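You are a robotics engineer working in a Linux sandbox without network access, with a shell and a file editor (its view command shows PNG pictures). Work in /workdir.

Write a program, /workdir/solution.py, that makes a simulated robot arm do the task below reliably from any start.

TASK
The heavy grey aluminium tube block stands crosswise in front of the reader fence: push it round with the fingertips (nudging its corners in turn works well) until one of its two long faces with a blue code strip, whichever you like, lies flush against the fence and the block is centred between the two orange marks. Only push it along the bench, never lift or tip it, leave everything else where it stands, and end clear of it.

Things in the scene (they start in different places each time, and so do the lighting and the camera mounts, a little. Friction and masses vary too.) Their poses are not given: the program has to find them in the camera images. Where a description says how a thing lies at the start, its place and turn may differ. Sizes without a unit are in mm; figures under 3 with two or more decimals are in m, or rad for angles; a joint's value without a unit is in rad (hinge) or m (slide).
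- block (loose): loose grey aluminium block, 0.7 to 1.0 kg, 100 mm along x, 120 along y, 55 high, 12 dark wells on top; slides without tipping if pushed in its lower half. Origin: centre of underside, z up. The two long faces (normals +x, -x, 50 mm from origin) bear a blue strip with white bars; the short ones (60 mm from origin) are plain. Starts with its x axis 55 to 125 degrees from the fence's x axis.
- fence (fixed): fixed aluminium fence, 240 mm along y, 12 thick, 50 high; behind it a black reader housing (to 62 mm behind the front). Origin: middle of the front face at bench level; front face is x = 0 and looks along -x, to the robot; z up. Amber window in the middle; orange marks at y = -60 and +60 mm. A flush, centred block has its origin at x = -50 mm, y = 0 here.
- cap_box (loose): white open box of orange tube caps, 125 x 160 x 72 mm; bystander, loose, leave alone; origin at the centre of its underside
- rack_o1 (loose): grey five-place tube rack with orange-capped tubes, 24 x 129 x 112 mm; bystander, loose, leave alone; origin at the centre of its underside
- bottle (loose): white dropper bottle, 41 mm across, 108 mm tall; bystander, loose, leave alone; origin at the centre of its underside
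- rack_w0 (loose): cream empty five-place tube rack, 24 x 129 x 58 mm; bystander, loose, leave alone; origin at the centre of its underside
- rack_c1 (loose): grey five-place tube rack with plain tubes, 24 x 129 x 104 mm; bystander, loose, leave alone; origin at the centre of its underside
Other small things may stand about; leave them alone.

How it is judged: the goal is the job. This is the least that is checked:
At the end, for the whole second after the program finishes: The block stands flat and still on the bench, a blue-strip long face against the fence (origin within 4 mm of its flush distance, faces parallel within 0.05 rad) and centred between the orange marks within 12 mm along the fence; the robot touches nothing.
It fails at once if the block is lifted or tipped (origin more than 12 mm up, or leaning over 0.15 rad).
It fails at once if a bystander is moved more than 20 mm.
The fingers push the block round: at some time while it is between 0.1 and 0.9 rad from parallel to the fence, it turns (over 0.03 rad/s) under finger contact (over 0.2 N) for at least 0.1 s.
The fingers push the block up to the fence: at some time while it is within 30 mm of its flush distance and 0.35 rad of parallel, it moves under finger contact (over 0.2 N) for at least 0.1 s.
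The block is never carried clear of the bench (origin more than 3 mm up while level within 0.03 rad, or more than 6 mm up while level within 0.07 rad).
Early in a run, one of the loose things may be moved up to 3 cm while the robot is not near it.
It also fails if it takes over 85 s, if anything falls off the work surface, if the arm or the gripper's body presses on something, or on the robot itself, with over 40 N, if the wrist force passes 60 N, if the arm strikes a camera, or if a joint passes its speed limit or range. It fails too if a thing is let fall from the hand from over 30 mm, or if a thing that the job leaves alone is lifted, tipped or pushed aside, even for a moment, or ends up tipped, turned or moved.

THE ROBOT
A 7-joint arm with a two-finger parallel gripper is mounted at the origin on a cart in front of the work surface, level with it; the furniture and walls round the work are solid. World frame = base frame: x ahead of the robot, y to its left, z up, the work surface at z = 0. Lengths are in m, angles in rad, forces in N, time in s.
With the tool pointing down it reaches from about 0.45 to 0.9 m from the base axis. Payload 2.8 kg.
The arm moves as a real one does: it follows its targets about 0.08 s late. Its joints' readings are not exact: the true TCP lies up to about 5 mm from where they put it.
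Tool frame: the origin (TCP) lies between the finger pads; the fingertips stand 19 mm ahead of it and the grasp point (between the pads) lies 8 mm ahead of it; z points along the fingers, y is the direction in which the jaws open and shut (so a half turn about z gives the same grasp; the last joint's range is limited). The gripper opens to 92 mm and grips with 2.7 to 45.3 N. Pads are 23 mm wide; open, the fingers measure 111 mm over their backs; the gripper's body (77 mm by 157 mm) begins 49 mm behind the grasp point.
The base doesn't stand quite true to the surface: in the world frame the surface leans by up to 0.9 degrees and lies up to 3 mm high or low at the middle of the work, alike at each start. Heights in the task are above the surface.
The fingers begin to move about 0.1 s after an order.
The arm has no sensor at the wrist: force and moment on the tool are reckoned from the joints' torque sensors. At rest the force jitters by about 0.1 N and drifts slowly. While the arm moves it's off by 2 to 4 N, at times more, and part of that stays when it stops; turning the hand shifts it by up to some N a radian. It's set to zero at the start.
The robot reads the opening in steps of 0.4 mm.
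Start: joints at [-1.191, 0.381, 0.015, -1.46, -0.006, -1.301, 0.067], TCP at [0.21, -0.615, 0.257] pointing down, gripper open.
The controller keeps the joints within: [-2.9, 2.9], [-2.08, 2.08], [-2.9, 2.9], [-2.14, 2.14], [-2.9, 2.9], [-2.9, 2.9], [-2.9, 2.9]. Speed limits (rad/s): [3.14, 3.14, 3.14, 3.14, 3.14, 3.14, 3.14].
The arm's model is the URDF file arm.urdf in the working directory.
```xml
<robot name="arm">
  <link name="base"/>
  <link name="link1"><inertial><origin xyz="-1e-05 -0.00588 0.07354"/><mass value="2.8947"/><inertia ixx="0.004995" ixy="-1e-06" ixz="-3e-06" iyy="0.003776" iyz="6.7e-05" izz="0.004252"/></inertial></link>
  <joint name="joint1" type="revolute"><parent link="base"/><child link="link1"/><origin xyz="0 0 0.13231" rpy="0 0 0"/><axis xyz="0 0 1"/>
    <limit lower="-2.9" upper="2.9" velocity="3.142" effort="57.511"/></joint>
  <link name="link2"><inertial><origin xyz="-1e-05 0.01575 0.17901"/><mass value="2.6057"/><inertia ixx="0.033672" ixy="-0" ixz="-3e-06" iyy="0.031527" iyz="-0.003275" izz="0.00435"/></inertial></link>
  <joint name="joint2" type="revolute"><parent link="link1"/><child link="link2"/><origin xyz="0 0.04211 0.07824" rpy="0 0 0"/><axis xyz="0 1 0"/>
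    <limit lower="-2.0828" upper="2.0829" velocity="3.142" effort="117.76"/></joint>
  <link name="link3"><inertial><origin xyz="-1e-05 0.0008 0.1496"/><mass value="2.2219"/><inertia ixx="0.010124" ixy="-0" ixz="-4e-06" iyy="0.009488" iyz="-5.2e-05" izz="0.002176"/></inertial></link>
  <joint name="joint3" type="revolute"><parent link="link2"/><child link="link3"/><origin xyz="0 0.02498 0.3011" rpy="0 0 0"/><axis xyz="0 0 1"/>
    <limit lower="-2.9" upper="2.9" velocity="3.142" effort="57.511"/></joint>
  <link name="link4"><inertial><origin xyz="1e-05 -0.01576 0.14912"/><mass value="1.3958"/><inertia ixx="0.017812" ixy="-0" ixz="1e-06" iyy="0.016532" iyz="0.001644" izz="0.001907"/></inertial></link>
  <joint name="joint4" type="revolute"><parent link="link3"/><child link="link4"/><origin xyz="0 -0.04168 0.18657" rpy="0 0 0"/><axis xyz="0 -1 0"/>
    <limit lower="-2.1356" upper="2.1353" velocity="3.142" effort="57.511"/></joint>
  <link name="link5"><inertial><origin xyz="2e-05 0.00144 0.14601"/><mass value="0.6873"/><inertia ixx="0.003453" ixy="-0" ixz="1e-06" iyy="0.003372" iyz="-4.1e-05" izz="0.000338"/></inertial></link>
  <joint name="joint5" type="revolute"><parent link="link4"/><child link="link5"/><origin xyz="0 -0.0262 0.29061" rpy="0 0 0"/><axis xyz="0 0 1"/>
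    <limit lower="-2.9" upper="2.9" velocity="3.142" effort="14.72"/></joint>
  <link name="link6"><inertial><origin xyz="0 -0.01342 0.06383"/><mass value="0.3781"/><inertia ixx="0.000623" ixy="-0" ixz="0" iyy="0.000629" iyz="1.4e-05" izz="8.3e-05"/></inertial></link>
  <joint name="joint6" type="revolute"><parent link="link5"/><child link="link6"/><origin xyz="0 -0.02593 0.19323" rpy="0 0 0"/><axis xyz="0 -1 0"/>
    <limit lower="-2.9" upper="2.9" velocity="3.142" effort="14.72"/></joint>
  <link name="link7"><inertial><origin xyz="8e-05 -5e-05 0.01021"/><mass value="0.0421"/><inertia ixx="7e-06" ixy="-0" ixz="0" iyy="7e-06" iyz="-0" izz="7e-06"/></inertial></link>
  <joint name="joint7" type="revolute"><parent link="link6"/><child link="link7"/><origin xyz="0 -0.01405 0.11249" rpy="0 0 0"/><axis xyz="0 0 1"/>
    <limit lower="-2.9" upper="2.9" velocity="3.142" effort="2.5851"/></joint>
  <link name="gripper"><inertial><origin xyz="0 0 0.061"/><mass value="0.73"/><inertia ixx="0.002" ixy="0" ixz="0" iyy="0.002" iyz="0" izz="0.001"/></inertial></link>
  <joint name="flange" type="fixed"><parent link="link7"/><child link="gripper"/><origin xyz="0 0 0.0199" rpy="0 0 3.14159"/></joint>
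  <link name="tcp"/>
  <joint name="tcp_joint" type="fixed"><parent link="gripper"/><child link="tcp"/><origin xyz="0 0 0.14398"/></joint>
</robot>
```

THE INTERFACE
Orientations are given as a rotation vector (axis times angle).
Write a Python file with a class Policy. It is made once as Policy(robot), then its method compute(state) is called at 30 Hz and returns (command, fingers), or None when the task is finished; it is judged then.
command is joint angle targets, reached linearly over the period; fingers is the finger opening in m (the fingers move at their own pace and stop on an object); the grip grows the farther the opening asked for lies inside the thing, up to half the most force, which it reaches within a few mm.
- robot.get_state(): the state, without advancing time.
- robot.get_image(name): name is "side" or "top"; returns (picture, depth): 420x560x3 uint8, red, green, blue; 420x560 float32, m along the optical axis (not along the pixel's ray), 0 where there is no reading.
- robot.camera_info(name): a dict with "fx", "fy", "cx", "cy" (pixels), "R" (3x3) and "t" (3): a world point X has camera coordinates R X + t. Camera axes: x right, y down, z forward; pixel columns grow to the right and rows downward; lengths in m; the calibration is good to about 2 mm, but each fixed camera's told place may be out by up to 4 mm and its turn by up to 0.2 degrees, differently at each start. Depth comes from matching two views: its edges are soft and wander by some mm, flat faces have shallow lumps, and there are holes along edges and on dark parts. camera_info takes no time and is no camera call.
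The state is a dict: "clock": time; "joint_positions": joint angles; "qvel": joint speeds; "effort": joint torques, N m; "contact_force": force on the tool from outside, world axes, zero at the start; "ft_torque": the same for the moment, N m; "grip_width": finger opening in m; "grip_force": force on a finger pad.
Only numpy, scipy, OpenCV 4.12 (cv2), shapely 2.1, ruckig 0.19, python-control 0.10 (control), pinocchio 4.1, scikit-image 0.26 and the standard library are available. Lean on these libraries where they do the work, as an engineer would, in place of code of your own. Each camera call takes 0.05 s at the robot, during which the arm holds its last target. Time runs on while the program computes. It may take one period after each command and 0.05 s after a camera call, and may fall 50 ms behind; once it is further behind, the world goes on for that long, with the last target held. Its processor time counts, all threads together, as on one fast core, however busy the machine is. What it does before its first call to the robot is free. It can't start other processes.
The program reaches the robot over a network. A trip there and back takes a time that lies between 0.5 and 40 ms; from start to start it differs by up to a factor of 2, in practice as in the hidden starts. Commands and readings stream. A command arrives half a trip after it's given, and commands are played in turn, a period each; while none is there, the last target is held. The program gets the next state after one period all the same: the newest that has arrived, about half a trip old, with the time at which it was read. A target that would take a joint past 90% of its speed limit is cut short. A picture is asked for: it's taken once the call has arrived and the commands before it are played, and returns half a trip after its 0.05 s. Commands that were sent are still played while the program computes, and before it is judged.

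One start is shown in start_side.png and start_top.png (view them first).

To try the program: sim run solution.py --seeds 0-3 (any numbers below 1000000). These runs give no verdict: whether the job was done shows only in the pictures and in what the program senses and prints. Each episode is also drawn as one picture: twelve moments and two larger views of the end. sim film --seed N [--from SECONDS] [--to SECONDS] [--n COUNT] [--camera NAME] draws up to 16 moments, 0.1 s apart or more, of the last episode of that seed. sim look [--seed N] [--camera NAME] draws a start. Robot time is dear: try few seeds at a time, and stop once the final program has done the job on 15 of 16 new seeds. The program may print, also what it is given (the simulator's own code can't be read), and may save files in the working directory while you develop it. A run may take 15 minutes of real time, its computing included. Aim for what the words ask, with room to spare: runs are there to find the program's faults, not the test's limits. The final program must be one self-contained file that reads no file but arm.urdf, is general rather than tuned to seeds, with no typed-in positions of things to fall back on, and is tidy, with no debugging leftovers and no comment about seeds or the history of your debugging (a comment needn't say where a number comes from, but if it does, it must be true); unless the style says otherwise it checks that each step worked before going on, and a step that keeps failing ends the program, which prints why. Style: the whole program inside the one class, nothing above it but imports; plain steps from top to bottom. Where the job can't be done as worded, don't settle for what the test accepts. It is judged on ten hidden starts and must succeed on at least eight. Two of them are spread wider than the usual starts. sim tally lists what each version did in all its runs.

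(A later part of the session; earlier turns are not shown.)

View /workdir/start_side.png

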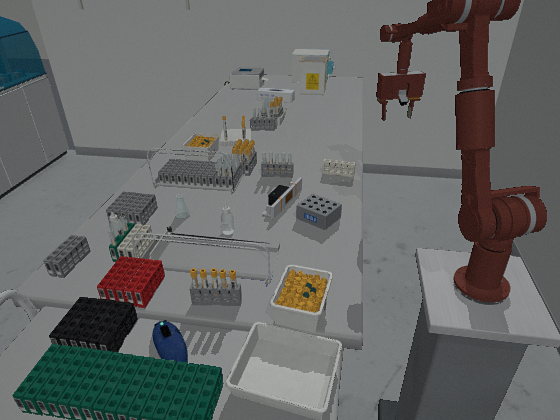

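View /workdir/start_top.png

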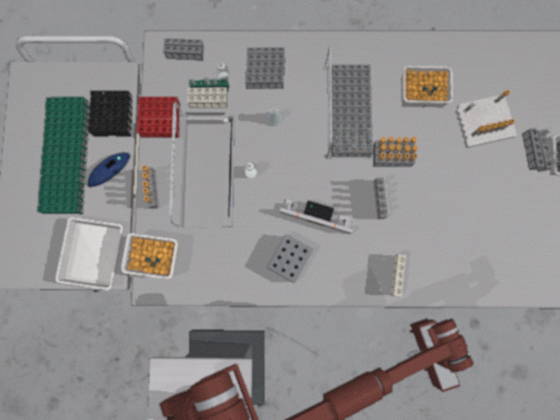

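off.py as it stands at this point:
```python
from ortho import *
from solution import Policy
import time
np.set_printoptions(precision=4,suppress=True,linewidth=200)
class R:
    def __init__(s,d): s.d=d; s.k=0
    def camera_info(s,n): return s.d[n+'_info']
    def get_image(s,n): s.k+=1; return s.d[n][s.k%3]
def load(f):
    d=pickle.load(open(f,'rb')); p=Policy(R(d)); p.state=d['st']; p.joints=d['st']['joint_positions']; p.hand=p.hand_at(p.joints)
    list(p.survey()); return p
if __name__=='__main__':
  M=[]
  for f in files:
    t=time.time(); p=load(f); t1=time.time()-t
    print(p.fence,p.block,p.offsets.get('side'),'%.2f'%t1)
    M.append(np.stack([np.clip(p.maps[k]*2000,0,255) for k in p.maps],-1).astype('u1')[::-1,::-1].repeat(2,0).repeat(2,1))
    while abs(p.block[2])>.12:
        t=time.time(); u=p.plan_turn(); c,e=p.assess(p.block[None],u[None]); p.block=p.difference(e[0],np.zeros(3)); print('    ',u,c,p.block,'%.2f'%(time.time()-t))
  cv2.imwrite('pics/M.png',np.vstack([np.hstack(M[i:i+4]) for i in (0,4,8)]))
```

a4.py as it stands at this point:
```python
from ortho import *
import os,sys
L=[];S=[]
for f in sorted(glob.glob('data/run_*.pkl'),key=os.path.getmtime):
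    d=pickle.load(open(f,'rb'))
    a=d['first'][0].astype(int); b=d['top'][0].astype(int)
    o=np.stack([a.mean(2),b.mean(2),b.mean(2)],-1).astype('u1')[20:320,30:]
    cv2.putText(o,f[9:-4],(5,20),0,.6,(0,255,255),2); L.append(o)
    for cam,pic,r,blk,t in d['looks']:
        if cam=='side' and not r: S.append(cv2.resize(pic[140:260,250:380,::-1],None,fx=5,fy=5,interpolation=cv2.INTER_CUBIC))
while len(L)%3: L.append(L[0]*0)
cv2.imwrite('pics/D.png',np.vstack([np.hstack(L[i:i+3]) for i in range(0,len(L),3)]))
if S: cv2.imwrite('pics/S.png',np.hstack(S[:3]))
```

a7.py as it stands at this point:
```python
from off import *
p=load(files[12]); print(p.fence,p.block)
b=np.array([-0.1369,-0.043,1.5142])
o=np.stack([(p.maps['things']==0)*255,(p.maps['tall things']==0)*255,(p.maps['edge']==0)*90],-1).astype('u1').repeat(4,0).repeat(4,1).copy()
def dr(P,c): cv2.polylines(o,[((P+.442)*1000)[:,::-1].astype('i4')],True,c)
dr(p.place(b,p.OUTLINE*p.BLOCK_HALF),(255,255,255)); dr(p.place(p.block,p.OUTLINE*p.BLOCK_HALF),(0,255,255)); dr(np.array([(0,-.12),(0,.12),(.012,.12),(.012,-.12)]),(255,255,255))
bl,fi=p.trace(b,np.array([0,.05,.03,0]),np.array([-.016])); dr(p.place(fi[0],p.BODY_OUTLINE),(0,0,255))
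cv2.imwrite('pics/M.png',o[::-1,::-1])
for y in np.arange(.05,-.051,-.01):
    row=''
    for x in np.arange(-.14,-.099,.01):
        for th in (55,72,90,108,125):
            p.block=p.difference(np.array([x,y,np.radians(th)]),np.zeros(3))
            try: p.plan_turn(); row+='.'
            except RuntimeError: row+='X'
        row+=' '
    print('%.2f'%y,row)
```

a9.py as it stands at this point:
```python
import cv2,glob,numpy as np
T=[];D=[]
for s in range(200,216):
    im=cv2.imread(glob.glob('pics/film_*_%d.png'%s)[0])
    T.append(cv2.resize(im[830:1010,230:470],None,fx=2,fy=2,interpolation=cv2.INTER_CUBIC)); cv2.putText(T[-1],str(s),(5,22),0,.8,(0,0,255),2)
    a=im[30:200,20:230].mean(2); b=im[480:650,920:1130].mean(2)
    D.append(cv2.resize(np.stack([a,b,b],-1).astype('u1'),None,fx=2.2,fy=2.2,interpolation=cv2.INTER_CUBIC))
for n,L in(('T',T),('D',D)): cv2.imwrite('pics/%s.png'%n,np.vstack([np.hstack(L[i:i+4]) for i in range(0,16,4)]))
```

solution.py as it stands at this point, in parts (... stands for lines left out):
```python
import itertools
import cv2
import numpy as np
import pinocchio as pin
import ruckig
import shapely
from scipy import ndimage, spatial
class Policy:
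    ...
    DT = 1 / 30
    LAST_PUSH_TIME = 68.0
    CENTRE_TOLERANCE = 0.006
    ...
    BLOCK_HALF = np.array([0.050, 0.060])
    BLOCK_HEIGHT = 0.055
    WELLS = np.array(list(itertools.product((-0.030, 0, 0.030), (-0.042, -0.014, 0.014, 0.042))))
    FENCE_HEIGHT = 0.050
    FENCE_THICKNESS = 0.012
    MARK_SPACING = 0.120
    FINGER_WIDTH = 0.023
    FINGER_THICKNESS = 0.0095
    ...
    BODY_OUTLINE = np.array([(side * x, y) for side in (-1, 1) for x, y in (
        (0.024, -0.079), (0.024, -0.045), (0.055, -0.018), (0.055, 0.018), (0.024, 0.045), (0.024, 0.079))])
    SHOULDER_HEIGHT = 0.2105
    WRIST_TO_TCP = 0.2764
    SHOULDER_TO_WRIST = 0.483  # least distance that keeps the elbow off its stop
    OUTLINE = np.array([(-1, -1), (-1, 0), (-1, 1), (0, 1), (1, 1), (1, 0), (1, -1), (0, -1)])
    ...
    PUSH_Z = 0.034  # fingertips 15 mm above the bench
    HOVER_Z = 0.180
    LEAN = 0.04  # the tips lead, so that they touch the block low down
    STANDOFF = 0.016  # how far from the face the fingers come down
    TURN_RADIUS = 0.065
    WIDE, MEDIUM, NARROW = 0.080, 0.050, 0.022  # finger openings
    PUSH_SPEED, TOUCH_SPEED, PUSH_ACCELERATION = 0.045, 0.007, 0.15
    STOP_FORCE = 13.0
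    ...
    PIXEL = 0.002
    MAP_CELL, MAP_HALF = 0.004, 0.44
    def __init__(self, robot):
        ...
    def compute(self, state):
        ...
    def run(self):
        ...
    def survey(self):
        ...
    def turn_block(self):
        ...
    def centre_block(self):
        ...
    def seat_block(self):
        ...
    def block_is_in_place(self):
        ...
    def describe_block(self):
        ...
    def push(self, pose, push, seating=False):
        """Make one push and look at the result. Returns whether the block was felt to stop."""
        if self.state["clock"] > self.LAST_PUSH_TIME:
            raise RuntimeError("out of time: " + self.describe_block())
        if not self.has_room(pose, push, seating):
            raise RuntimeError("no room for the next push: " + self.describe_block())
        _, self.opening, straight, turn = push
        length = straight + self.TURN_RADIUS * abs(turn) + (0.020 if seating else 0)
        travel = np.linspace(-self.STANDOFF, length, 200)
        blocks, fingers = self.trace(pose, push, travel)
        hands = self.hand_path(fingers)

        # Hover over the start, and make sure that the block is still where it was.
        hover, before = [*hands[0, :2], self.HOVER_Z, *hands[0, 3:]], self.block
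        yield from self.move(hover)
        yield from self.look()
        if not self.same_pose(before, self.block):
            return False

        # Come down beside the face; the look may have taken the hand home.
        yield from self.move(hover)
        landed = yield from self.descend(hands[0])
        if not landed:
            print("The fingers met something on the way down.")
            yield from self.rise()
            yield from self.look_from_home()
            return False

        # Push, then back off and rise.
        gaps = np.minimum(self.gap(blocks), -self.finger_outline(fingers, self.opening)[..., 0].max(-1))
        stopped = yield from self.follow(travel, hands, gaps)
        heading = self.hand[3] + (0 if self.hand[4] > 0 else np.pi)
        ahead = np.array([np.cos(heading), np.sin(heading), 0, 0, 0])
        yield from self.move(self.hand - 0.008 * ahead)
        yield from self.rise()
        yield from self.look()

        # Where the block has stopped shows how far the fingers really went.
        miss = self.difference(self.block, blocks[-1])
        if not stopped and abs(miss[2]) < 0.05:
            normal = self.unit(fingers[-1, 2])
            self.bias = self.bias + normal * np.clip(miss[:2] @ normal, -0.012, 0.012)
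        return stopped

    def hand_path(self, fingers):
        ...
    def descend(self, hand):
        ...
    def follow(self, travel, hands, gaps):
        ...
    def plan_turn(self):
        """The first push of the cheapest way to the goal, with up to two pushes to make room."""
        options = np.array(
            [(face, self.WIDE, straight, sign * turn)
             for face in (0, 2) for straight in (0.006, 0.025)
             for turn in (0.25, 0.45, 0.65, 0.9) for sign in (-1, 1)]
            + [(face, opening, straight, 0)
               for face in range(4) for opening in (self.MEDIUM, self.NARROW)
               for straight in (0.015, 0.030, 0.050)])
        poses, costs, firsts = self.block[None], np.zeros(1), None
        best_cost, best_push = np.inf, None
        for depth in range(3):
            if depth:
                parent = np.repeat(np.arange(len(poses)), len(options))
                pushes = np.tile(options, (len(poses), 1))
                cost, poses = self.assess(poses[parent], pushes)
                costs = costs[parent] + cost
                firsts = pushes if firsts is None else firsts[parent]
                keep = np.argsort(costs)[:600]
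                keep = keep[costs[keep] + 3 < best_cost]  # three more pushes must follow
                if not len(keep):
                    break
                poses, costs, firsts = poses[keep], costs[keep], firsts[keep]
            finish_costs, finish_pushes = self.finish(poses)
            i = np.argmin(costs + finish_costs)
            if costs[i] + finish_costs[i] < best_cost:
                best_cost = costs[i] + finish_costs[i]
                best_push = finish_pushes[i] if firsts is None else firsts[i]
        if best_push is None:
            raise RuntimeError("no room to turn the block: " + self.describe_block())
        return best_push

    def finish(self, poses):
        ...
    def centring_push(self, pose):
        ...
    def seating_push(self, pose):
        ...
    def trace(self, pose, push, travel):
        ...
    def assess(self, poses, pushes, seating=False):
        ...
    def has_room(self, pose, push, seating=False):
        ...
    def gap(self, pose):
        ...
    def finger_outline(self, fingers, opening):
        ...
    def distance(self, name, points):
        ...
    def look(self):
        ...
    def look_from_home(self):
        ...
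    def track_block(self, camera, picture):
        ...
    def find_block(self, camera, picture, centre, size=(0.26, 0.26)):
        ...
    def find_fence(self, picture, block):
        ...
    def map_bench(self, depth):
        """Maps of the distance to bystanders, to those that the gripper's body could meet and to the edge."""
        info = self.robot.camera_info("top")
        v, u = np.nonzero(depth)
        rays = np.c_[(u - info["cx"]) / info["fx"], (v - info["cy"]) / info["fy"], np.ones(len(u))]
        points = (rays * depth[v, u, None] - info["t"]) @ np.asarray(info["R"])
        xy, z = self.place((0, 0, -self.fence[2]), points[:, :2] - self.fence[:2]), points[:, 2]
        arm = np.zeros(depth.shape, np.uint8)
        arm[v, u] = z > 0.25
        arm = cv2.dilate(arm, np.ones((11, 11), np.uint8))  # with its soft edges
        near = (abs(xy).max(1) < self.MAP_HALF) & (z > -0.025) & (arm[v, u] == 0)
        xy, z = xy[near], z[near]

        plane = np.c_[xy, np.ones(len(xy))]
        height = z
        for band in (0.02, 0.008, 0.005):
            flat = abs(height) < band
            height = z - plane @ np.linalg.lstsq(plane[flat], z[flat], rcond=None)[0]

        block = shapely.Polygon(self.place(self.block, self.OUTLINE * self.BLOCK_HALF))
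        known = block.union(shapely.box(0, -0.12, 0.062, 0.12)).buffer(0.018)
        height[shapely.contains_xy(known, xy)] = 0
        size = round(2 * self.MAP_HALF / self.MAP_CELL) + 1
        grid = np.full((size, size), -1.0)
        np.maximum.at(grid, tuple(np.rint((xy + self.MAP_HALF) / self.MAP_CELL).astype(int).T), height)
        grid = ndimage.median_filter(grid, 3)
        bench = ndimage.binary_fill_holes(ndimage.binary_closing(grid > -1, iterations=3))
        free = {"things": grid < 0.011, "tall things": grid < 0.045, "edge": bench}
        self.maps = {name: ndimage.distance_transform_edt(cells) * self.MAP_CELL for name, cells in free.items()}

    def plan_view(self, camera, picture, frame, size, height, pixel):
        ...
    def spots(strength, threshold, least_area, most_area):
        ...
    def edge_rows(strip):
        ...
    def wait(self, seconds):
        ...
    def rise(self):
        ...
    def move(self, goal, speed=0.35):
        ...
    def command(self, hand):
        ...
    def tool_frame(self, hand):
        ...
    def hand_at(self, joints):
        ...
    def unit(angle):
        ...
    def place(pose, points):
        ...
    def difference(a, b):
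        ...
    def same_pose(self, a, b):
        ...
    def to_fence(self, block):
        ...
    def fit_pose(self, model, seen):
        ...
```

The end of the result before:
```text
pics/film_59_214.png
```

```bash
cd /workdir; cp solution.py v3.py; cat solution.py - > rp.py <<'E'

import pickle
class Policy(Policy):
    def map_bench(s,depth):
        super().map_bench(depth)
        pickle.dump(dict(depth=depth,fence=s.fence,block=s.block,top_info=s.robot.camera_info('top'),maps=s.maps),open('/workdir/data/map214.pkl','wb'))
E
sim run rp.py --seeds 214; python - <<'E'
from off import *
d=pickle.load(open('data/map214.pkl','rb')); print(d['block'])
q=np.argwhere(d['maps']['things']==0)*.004-.44; print(q[(abs(q[:,1])<.14)&(q[:,0]<.03)])
E
```

```text
seed 214: ran (25.02 s, 0.17 s of it while the program computed)
  peaks (forces smoothed over 0.04 s; joint_speed as a share of its limit): {'wrist_N': 2.34, 'joint_speed': 0.73}
  printed:
    Stopped: no room for the next push: block 15.9 mm from flush, 1.0 mm off centre, -0.002 rad from parallel
seed 214 drawn, picture: /workdir/pics/film_60_214.png
1 run
[-0.0654  0.0641 -0.0038]
[[-0.12  -0.032]]
```

```bash
cd /workdir; python - <<'E'
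s=open('solution.py').read()
s=s.replace("""        free = {"things": grid < 0.011, "tall things": grid < 0.045, "edge": bench}
""","""
        # Patches that are both small and low are noise in the depth picture.
        patches, _ = ndimage.label(grid > 0.011, np.ones((3, 3)))
        is_thing = np.bincount(patches.ravel()) >= 20
        is_thing[patches[grid > 0.020]] = True
        is_thing[0] = False
        free = {"things": ~is_thing[patches], "tall things": grid < 0.045, "edge": bench}
""")
open('solution.py','w').write(s)
E
cat > a11.py <<'E'
from off import *
import v3, shapely
from scipy import ndimage as ni
cases=[]
for f in files:
    p=load(f); cases+=[(p.robot,p.fence,p.block,p.robot.d['top'][k][1]) for k in range(3)]
for f in glob.glob('data/run_*'):
    d=pickle.load(open(f,'rb'))
    if '254416' not in f: cases.append((R(d),d['fence'],d['block'],d['top'][1]))
d=pickle.load(open('data/map214.pkl','rb')); cases.append((R(d),d['fence'],d['block'],d['depth']))
sizes=[];left=0;M=[];kept=[]
for r,fe,b,dep in cases:
    G=[]
    for C in (v3.Policy,Policy):
        p=C(r); p.fence=fe; p.block=b; p.map_bench(dep); G.append(p.maps['things']==0)
    for j,g in enumerate(G):
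        lab,n=ni.label(g,np.ones((3,3)))
        for k in range(1,n+1):
            q=np.argwhere(lab==k)*.004-.44; c=q.mean(0); w=p.place(fe,c)
            if w[0]<.56 and -.47<w[1]<0 and c[0]<.08: (sizes if j==0 else kept).append(len(q))
    M.append((np.stack([G[1],G[1],G[0]],-1)*255).astype('u1')[::-1,::-1].repeat(2,0).repeat(2,1))
print(len(cases),'phantom sizes before',sorted(sizes),'after',kept)
M=M[1::4]+[M[-1]]; cv2.imwrite('pics/M.png',np.vstack([np.hstack(M[i:i+4]) for i in (0,4,8)]))
E
python a11.py
```

View /workdir/pics/M.png

```text
46 phantom sizes before [1, 1, 1, 1, 1, 1, 1, 1, 1, 2, 2, 4, 5, 12] after []
```

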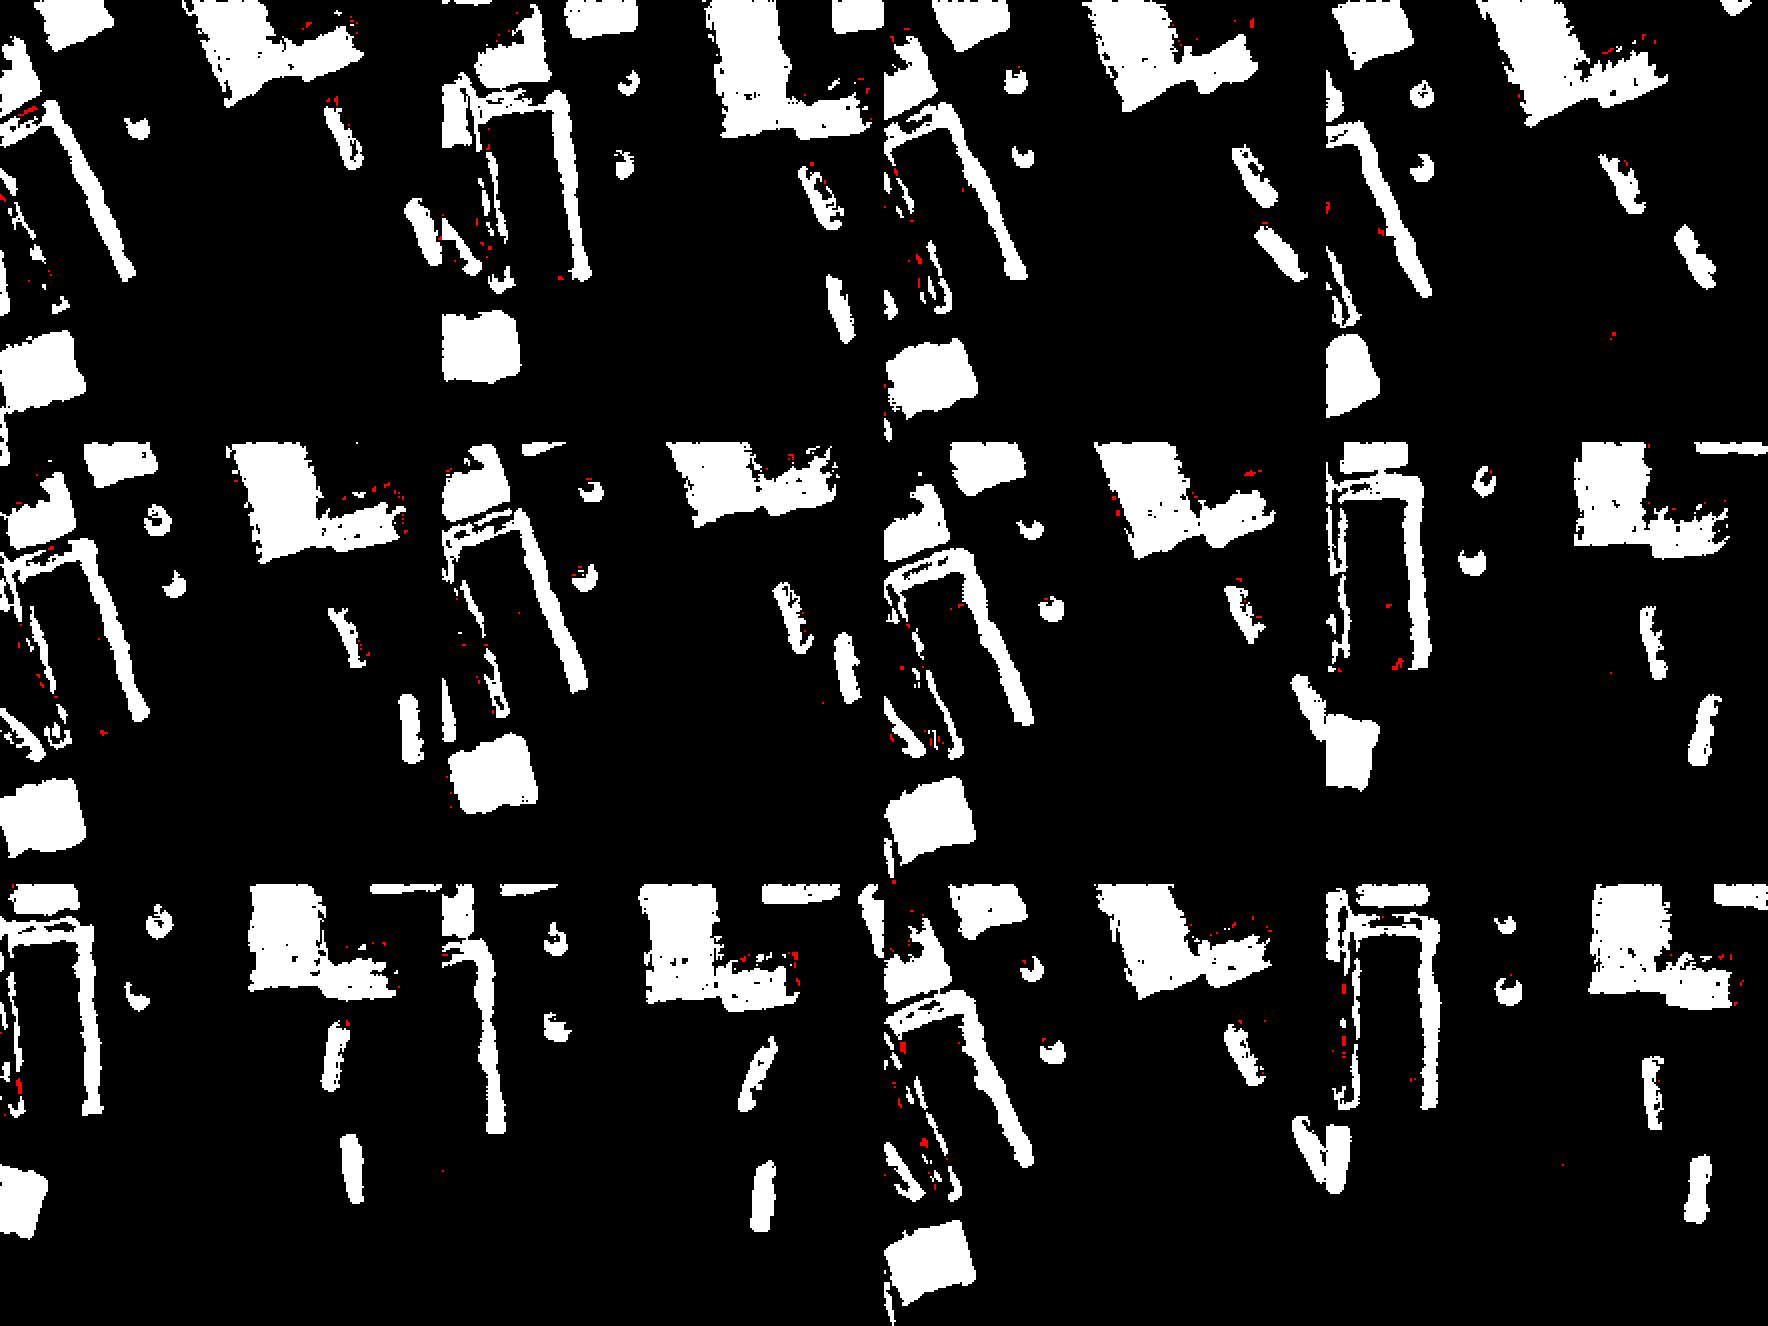

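```bash
cd /workdir; python - <<'E'
s=open('solution.py').read()
s=s.replace("""        if not self.has_room(pose, push, seating):
            raise RuntimeError("no room for the next push: " + self.describe_block())
""","""        if push is None or not self.has_room(pose, push, seating):
            print("No room for the next push; looking again.")
            yield from self.look_from_home()
            return False
""")
s=s.replace("""        if best_push is None:
            raise RuntimeError("no room to turn the block: " + self.describe_block())
""","")
s=s.replace('"""The first push of the cheapest way to the goal, with up to two pushes to make room."""','"""The first push of the cheapest way to the goal (up to two pushes make room), or None."""')
open('solution.py','w').write(s)
E
sed -n 112,175p solution.py; sim run solution.py --seeds 214,300-304 | grep -v -e printed -e drawn
```

```text
                    return
            yield from self.wait(0.4)
        raise RuntimeError("cannot find the block and the fence")

    def turn_block(self):
        """Push the block round until its long faces are about parallel to the fence."""
        for _ in range(8):
            if abs(self.block[2]) < 0.2:  # the straight pushes that follow square up the rest
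                return
            yield from self.push(self.block, self.plan_turn())
        raise RuntimeError("the block will not turn: " + self.describe_block())

    def centre_block(self):
        """Push a short face along the fence until the block is between the marks."""
        for attempt in range(6):
            pose = self.block * (1, 1, 0)
            push = self.centring_push(pose)
            room = self.has_room(pose, push)
            if abs(pose[1]) < (0.003 if room else self.CENTRE_TOLERANCE):
                return
            if not room:
                yield from self.push(self.block, self.plan_turn())
                yield from self.turn_block()
                continue
            # The first push is the least exact: keep it short if an overshoot could not be undone.
            overshot = np.array([pose[0], -np.sign(pose[1]) * 0.012, 0])
            if attempt == 0 and not self.has_room(overshot, self.centring_push(overshot)):
                push[2] = max(push[2] - 0.010, 0)
            yield from self.push(pose, push)
        raise RuntimeError("the block will not centre: " + self.describe_block())

    def seat_block(self):
        """Push the near long face until the fence is felt to stop the block."""
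        for _ in range(3):
            pose = self.block * (1, 1, 0)
            stopped = yield from self.push(pose, self.seating_push(pose), seating=True)
            if stopped and self.gap(self.block) < 0.006:
                return
        raise RuntimeError("the block does not reach the fence: " + self.describe_block())

    def block_is_in_place(self):
        x, y, angle = self.block
        return abs(x + self.BLOCK_HALF[0]) < 0.003 and abs(y) < self.CENTRE_TOLERANCE and abs(angle) < 0.03

    def describe_block(self):
        x, y, angle = self.block
        return (f"block {-1000 * (x + self.BLOCK_HALF[0]):.1f} mm from flush, "
                f"{1000 * y:.1f} mm off centre, {angle:.3f} rad from parallel")

    # ------------------------------------------------------------------ one push

    def push(self, pose, push, seating=False):
        """Make one push and look at the result. Returns whether the block was felt to stop."""
        if self.state["clock"] > self.LAST_PUSH_TIME:
            raise RuntimeError("out of time: " + self.describe_block())
        if push is None or not self.has_room(pose, push, seating):
            print("No room for the next push; looking again.")
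            yield from self.look_from_home()
            return False
        _, self.opening, straight, turn = push
        length = straight + self.TURN_RADIUS * abs(turn) + (0.020 if seating else 0)
        travel = np.linspace(-self.STANDOFF, length, 200)
        blocks, fingers = self.trace(pose, push, travel)
        hands = self.hand_path(fingers)
seed 214: ran (36.62 s, 0.23 s of it while the program computed)
  peaks (forces smoothed over 0.04 s; joint_speed as a share of its limit): {'wrist_N': 12.52, 'joint_speed': 0.73}
    Done: block 0.5 mm from flush, 0.1 mm off centre, 0.002 rad from parallel
seed 300: ran (30.27 s, 0.25 s of it while the program computed)
  peaks (forces smoothed over 0.04 s; joint_speed as a share of its limit): {'wrist_N': 13.78, 'joint_speed': 0.57}
    Done: block 0.5 mm from flush, -1.9 mm off centre, -0.001 rad from parallel
seed 301: ran (36.08 s, 0.24 s of it while the program computed)
  peaks (forces smoothed over 0.04 s; joint_speed as a share of its limit): {'wrist_N': 14.66, 'joint_speed': 0.68}
    Done: block 1.1 mm from flush, -0.8 mm off centre, -0.003 rad from parallel
seed 302: ran (37.25 s, 0.2 s of it while the program computed)
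  peaks (forces smoothed over 0.04 s; joint_speed as a share of its limit): {'wrist_N': 13.18, 'joint_speed': 0.49}
    Done: block 0.4 mm from flush, -0.1 mm off centre, 0.000 rad from parallel
seed 303: ran (23.32 s, 0.17 s of it while the program computed)
  peaks (forces smoothed over 0.04 s; joint_speed as a share of its limit): {'wrist_N': 13.28, 'joint_speed': 0.31}
    Done: block 0.4 mm from flush, 0.1 mm off centre, 0.002 rad from parallel
seed 304: ran (30.41 s, 0.24 s of it while the program computed)
  peaks (forces smoothed over 0.04 s; joint_speed as a share of its limit): {'wrist_N': 13.35, 'joint_speed': 0.59}
    Done: block 0.2 mm from flush, 0.7 mm off centre, -0.000 rad from parallel
6 run
```

```bash
cd /workdir; sim run solution.py --seeds 305-310 | grep -v -e printed -e drawn; sim run solution.py --seeds 311-315 | grep -v -e printed -e drawn; sed -i 's/range(200,216)/range(300,316)/' a9.py; python a9.py; sim tally | tail -2
```

View /workdir/pics/T.png

```text
seed 305: ran (32.26 s, 0.25 s of it while the program computed)
  peaks (forces smoothed over 0.04 s; joint_speed as a share of its limit): {'wrist_N': 14.56, 'joint_speed': 0.68}
    Done: block 0.6 mm from flush, 0.4 mm off centre, -0.004 rad from parallel
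seed 306: ran (23.78 s, 0.21 s of it while the program computed)
  peaks (forces smoothed over 0.04 s; joint_speed as a share of its limit): {'wrist_N': 15.41, 'joint_speed': 0.73}
    Done: block 0.3 mm from flush, -0.1 mm off centre, -0.001 rad from parallel
seed 307: ran (35.51 s, 0.23 s of it while the program computed)
  peaks (forces smoothed over 0.04 s; joint_speed as a share of its limit): {'wrist_N': 13.24, 'joint_speed': 0.72}
    Done: block -0.3 mm from flush, -2.2 mm off centre, -0.002 rad from parallel
seed 308: ran (37.25 s, 0.23 s of it while the program computed)
  peaks (forces smoothed over 0.04 s; joint_speed as a share of its limit): {'wrist_N': 13.75, 'joint_speed': 0.48}
    Done: block 0.3 mm from flush, 0.4 mm off centre, -0.001 rad from parallel
seed 309: ran (35.62 s, 0.2 s of it while the program computed)
  peaks (forces smoothed over 0.04 s; joint_speed as a share of its limit): {'wrist_N': 14.97, 'joint_speed': 0.48}
    Done: block 0.6 mm from flush, -0.1 mm off centre, 0.001 rad from parallel
seed 310: ran (29.87 s, 0.2 s of it while the program computed)
  peaks (forces smoothed over 0.04 s; joint_speed as a share of its limit): {'wrist_N': 14.93, 'joint_speed': 0.49}
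    Done: block 0.8 mm from flush, -1.3 mm off centre, 0.003 rad from parallel
6 run
seed 311: ran (31.43 s, 0.25 s of it while the program computed)
  peaks (forces smoothed over 0.04 s; joint_speed as a share of its limit): {'wrist_N': 13.19, 'joint_speed': 0.5}
    Done: block 0.4 mm from flush, -0.1 mm off centre, 0.003 rad from parallel
seed 312: ran (39.29 s, 0.33 s of it while the program computed)
  peaks (forces smoothed over 0.04 s; joint_speed as a share of its limit): {'wrist_N': 13.94, 'joint_speed': 0.57}
    Done: block 0.3 mm from flush, -0.7 mm off centre, -0.001 rad from parallel
seed 313: ran (34.58 s, 0.2 s of it while the program computed)
  peaks (forces smoothed over 0.04 s; joint_speed as a share of its limit): {'wrist_N': 14.11, 'joint_speed': 0.47}
    Done: block 0.1 mm from flush, 0.5 mm off centre, 0.000 rad from parallel
seed 314: ran (37.23 s, 0.23 s of it while the program computed)
  peaks (forces smoothed over 0.04 s; joint_speed as a share of its limit): {'wrist_N': 13.56, 'joint_speed': 0.43}
    Done: block -0.4 mm from flush, 0.4 mm off centre, -0.000 rad from parallel
seed 315: ran (40.83 s, 0.23 s of it while the program computed)
  peaks (forces smoothed over 0.04 s; joint_speed as a share of its limit): {'wrist_N': 15.38, 'joint_speed': 0.49}
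    Done: block 0.1 mm from flush, -0.1 mm off centre, -0.002 rad from parallel
5 run
version 8, rp.py: 1 runs, on seeds 214; peak wrist force 2 N, highest fall 0 mm, largest shift of a thing to be left alone 0 mm
version 9, solution.py as it stands: 17 runs, on seeds 214,300-315; peak wrist force 15 N, highest fall 0 mm, largest shift of a thing to be left alone 0 mm
```

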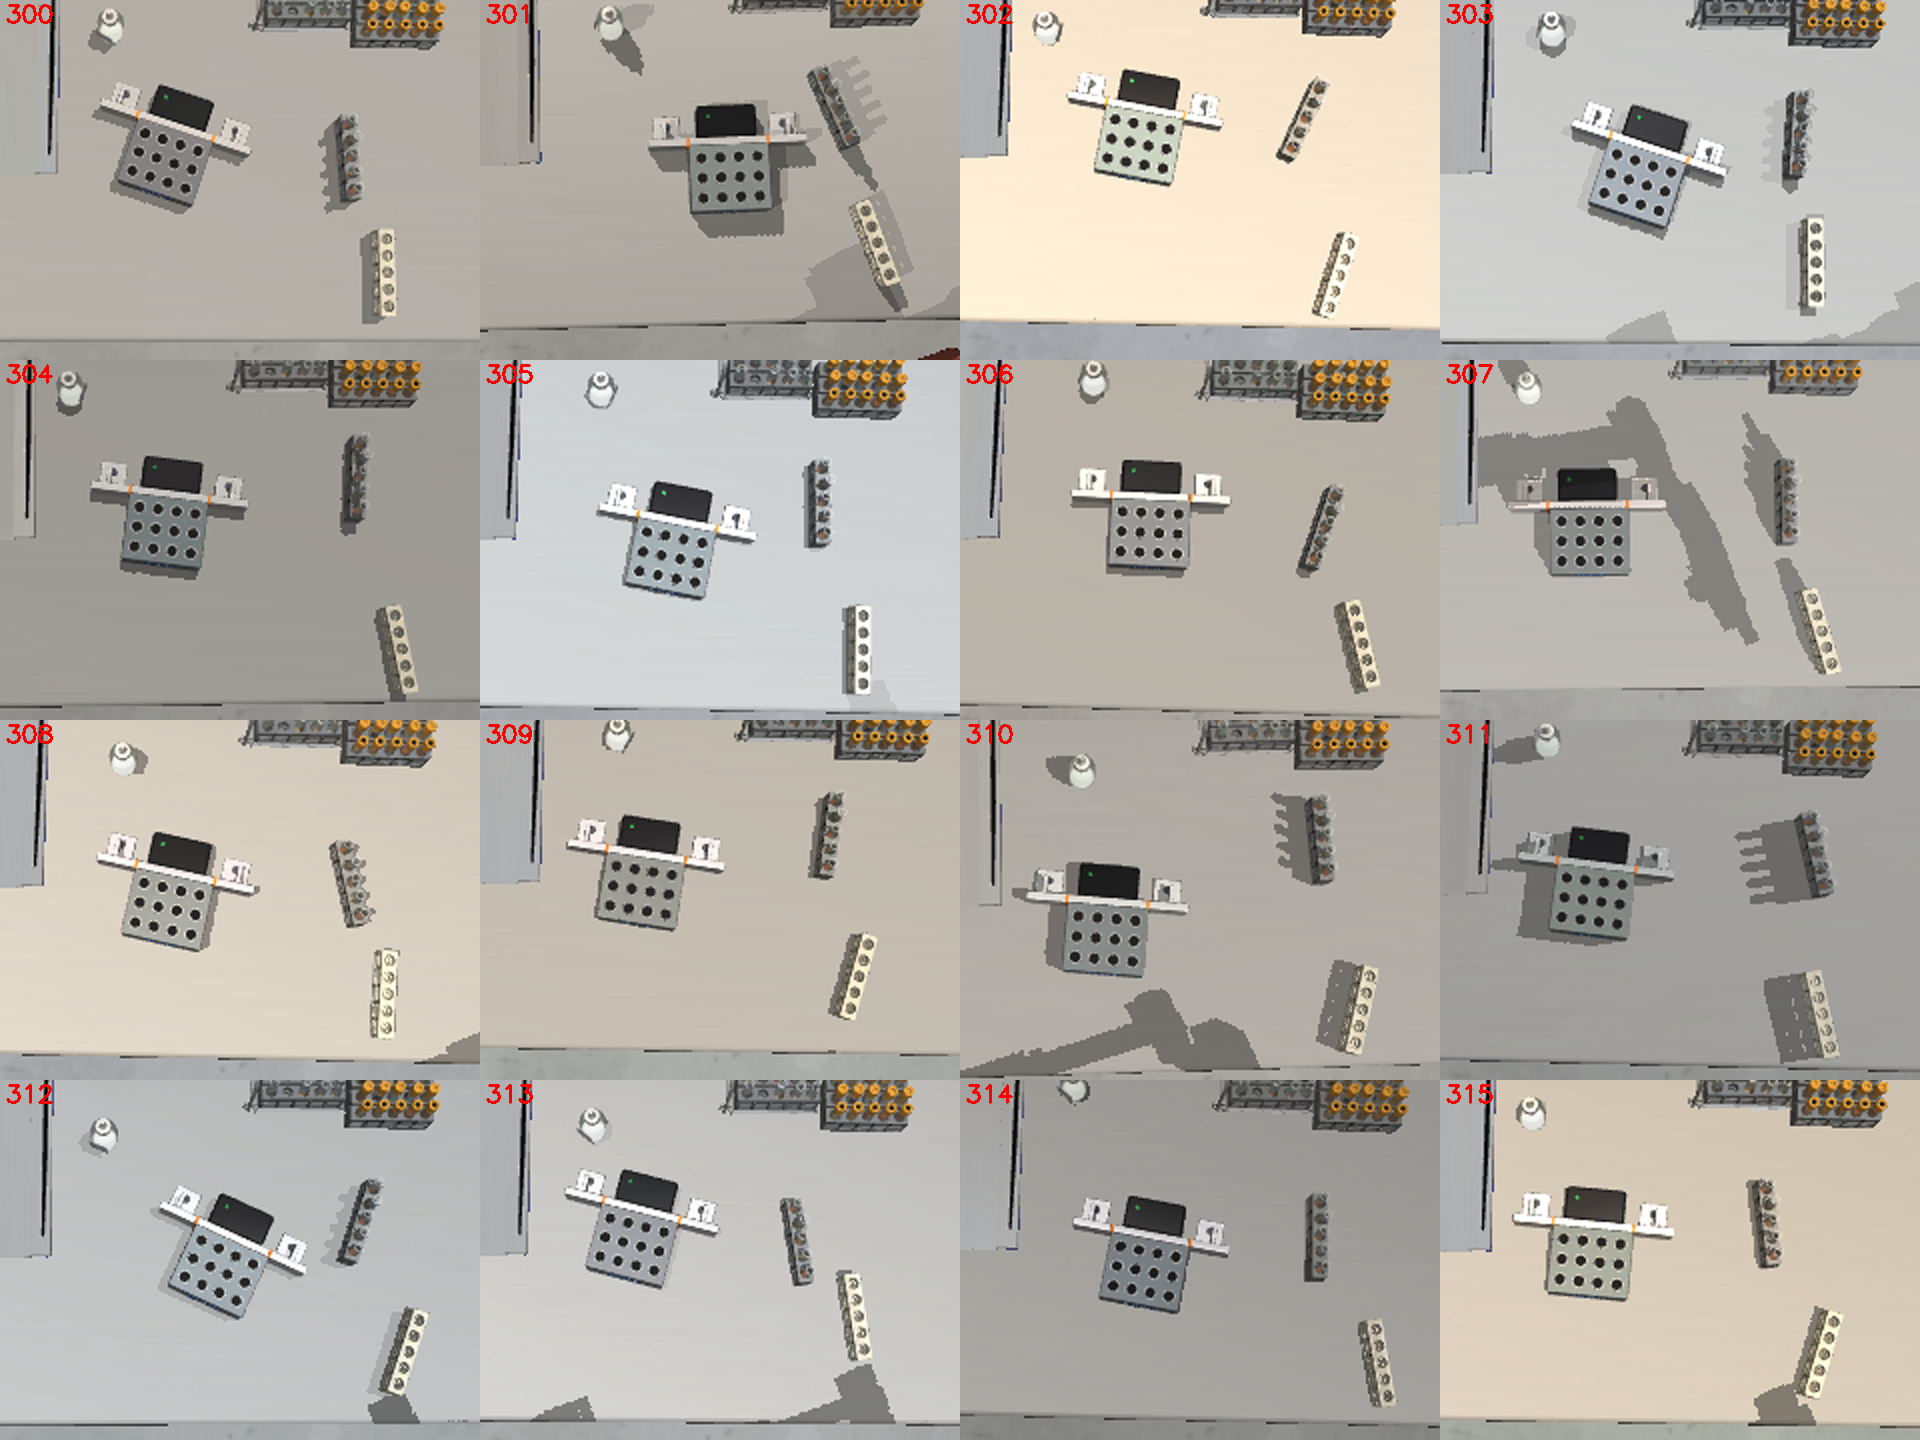

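```bash
cd /workdir; mkdir -p dev; for f in *.py; do [ $f != solution.py ] && mv $f dev/; done; mv data dev/; rm -rf __pycache__; ls; grep -n -i -E "seed|debug|pickle|open\(" solution.py; sim tally | tail -1
```

```text
arm.urdf
dev
pics
solution.py
start_side.png
start_top.png
version 9, solution.py as it stands: 17 runs, on seeds 214,300-315; peak wrist force 15 N, highest fall 0 mm, largest shift of a thing to be left alone 0 mm
```

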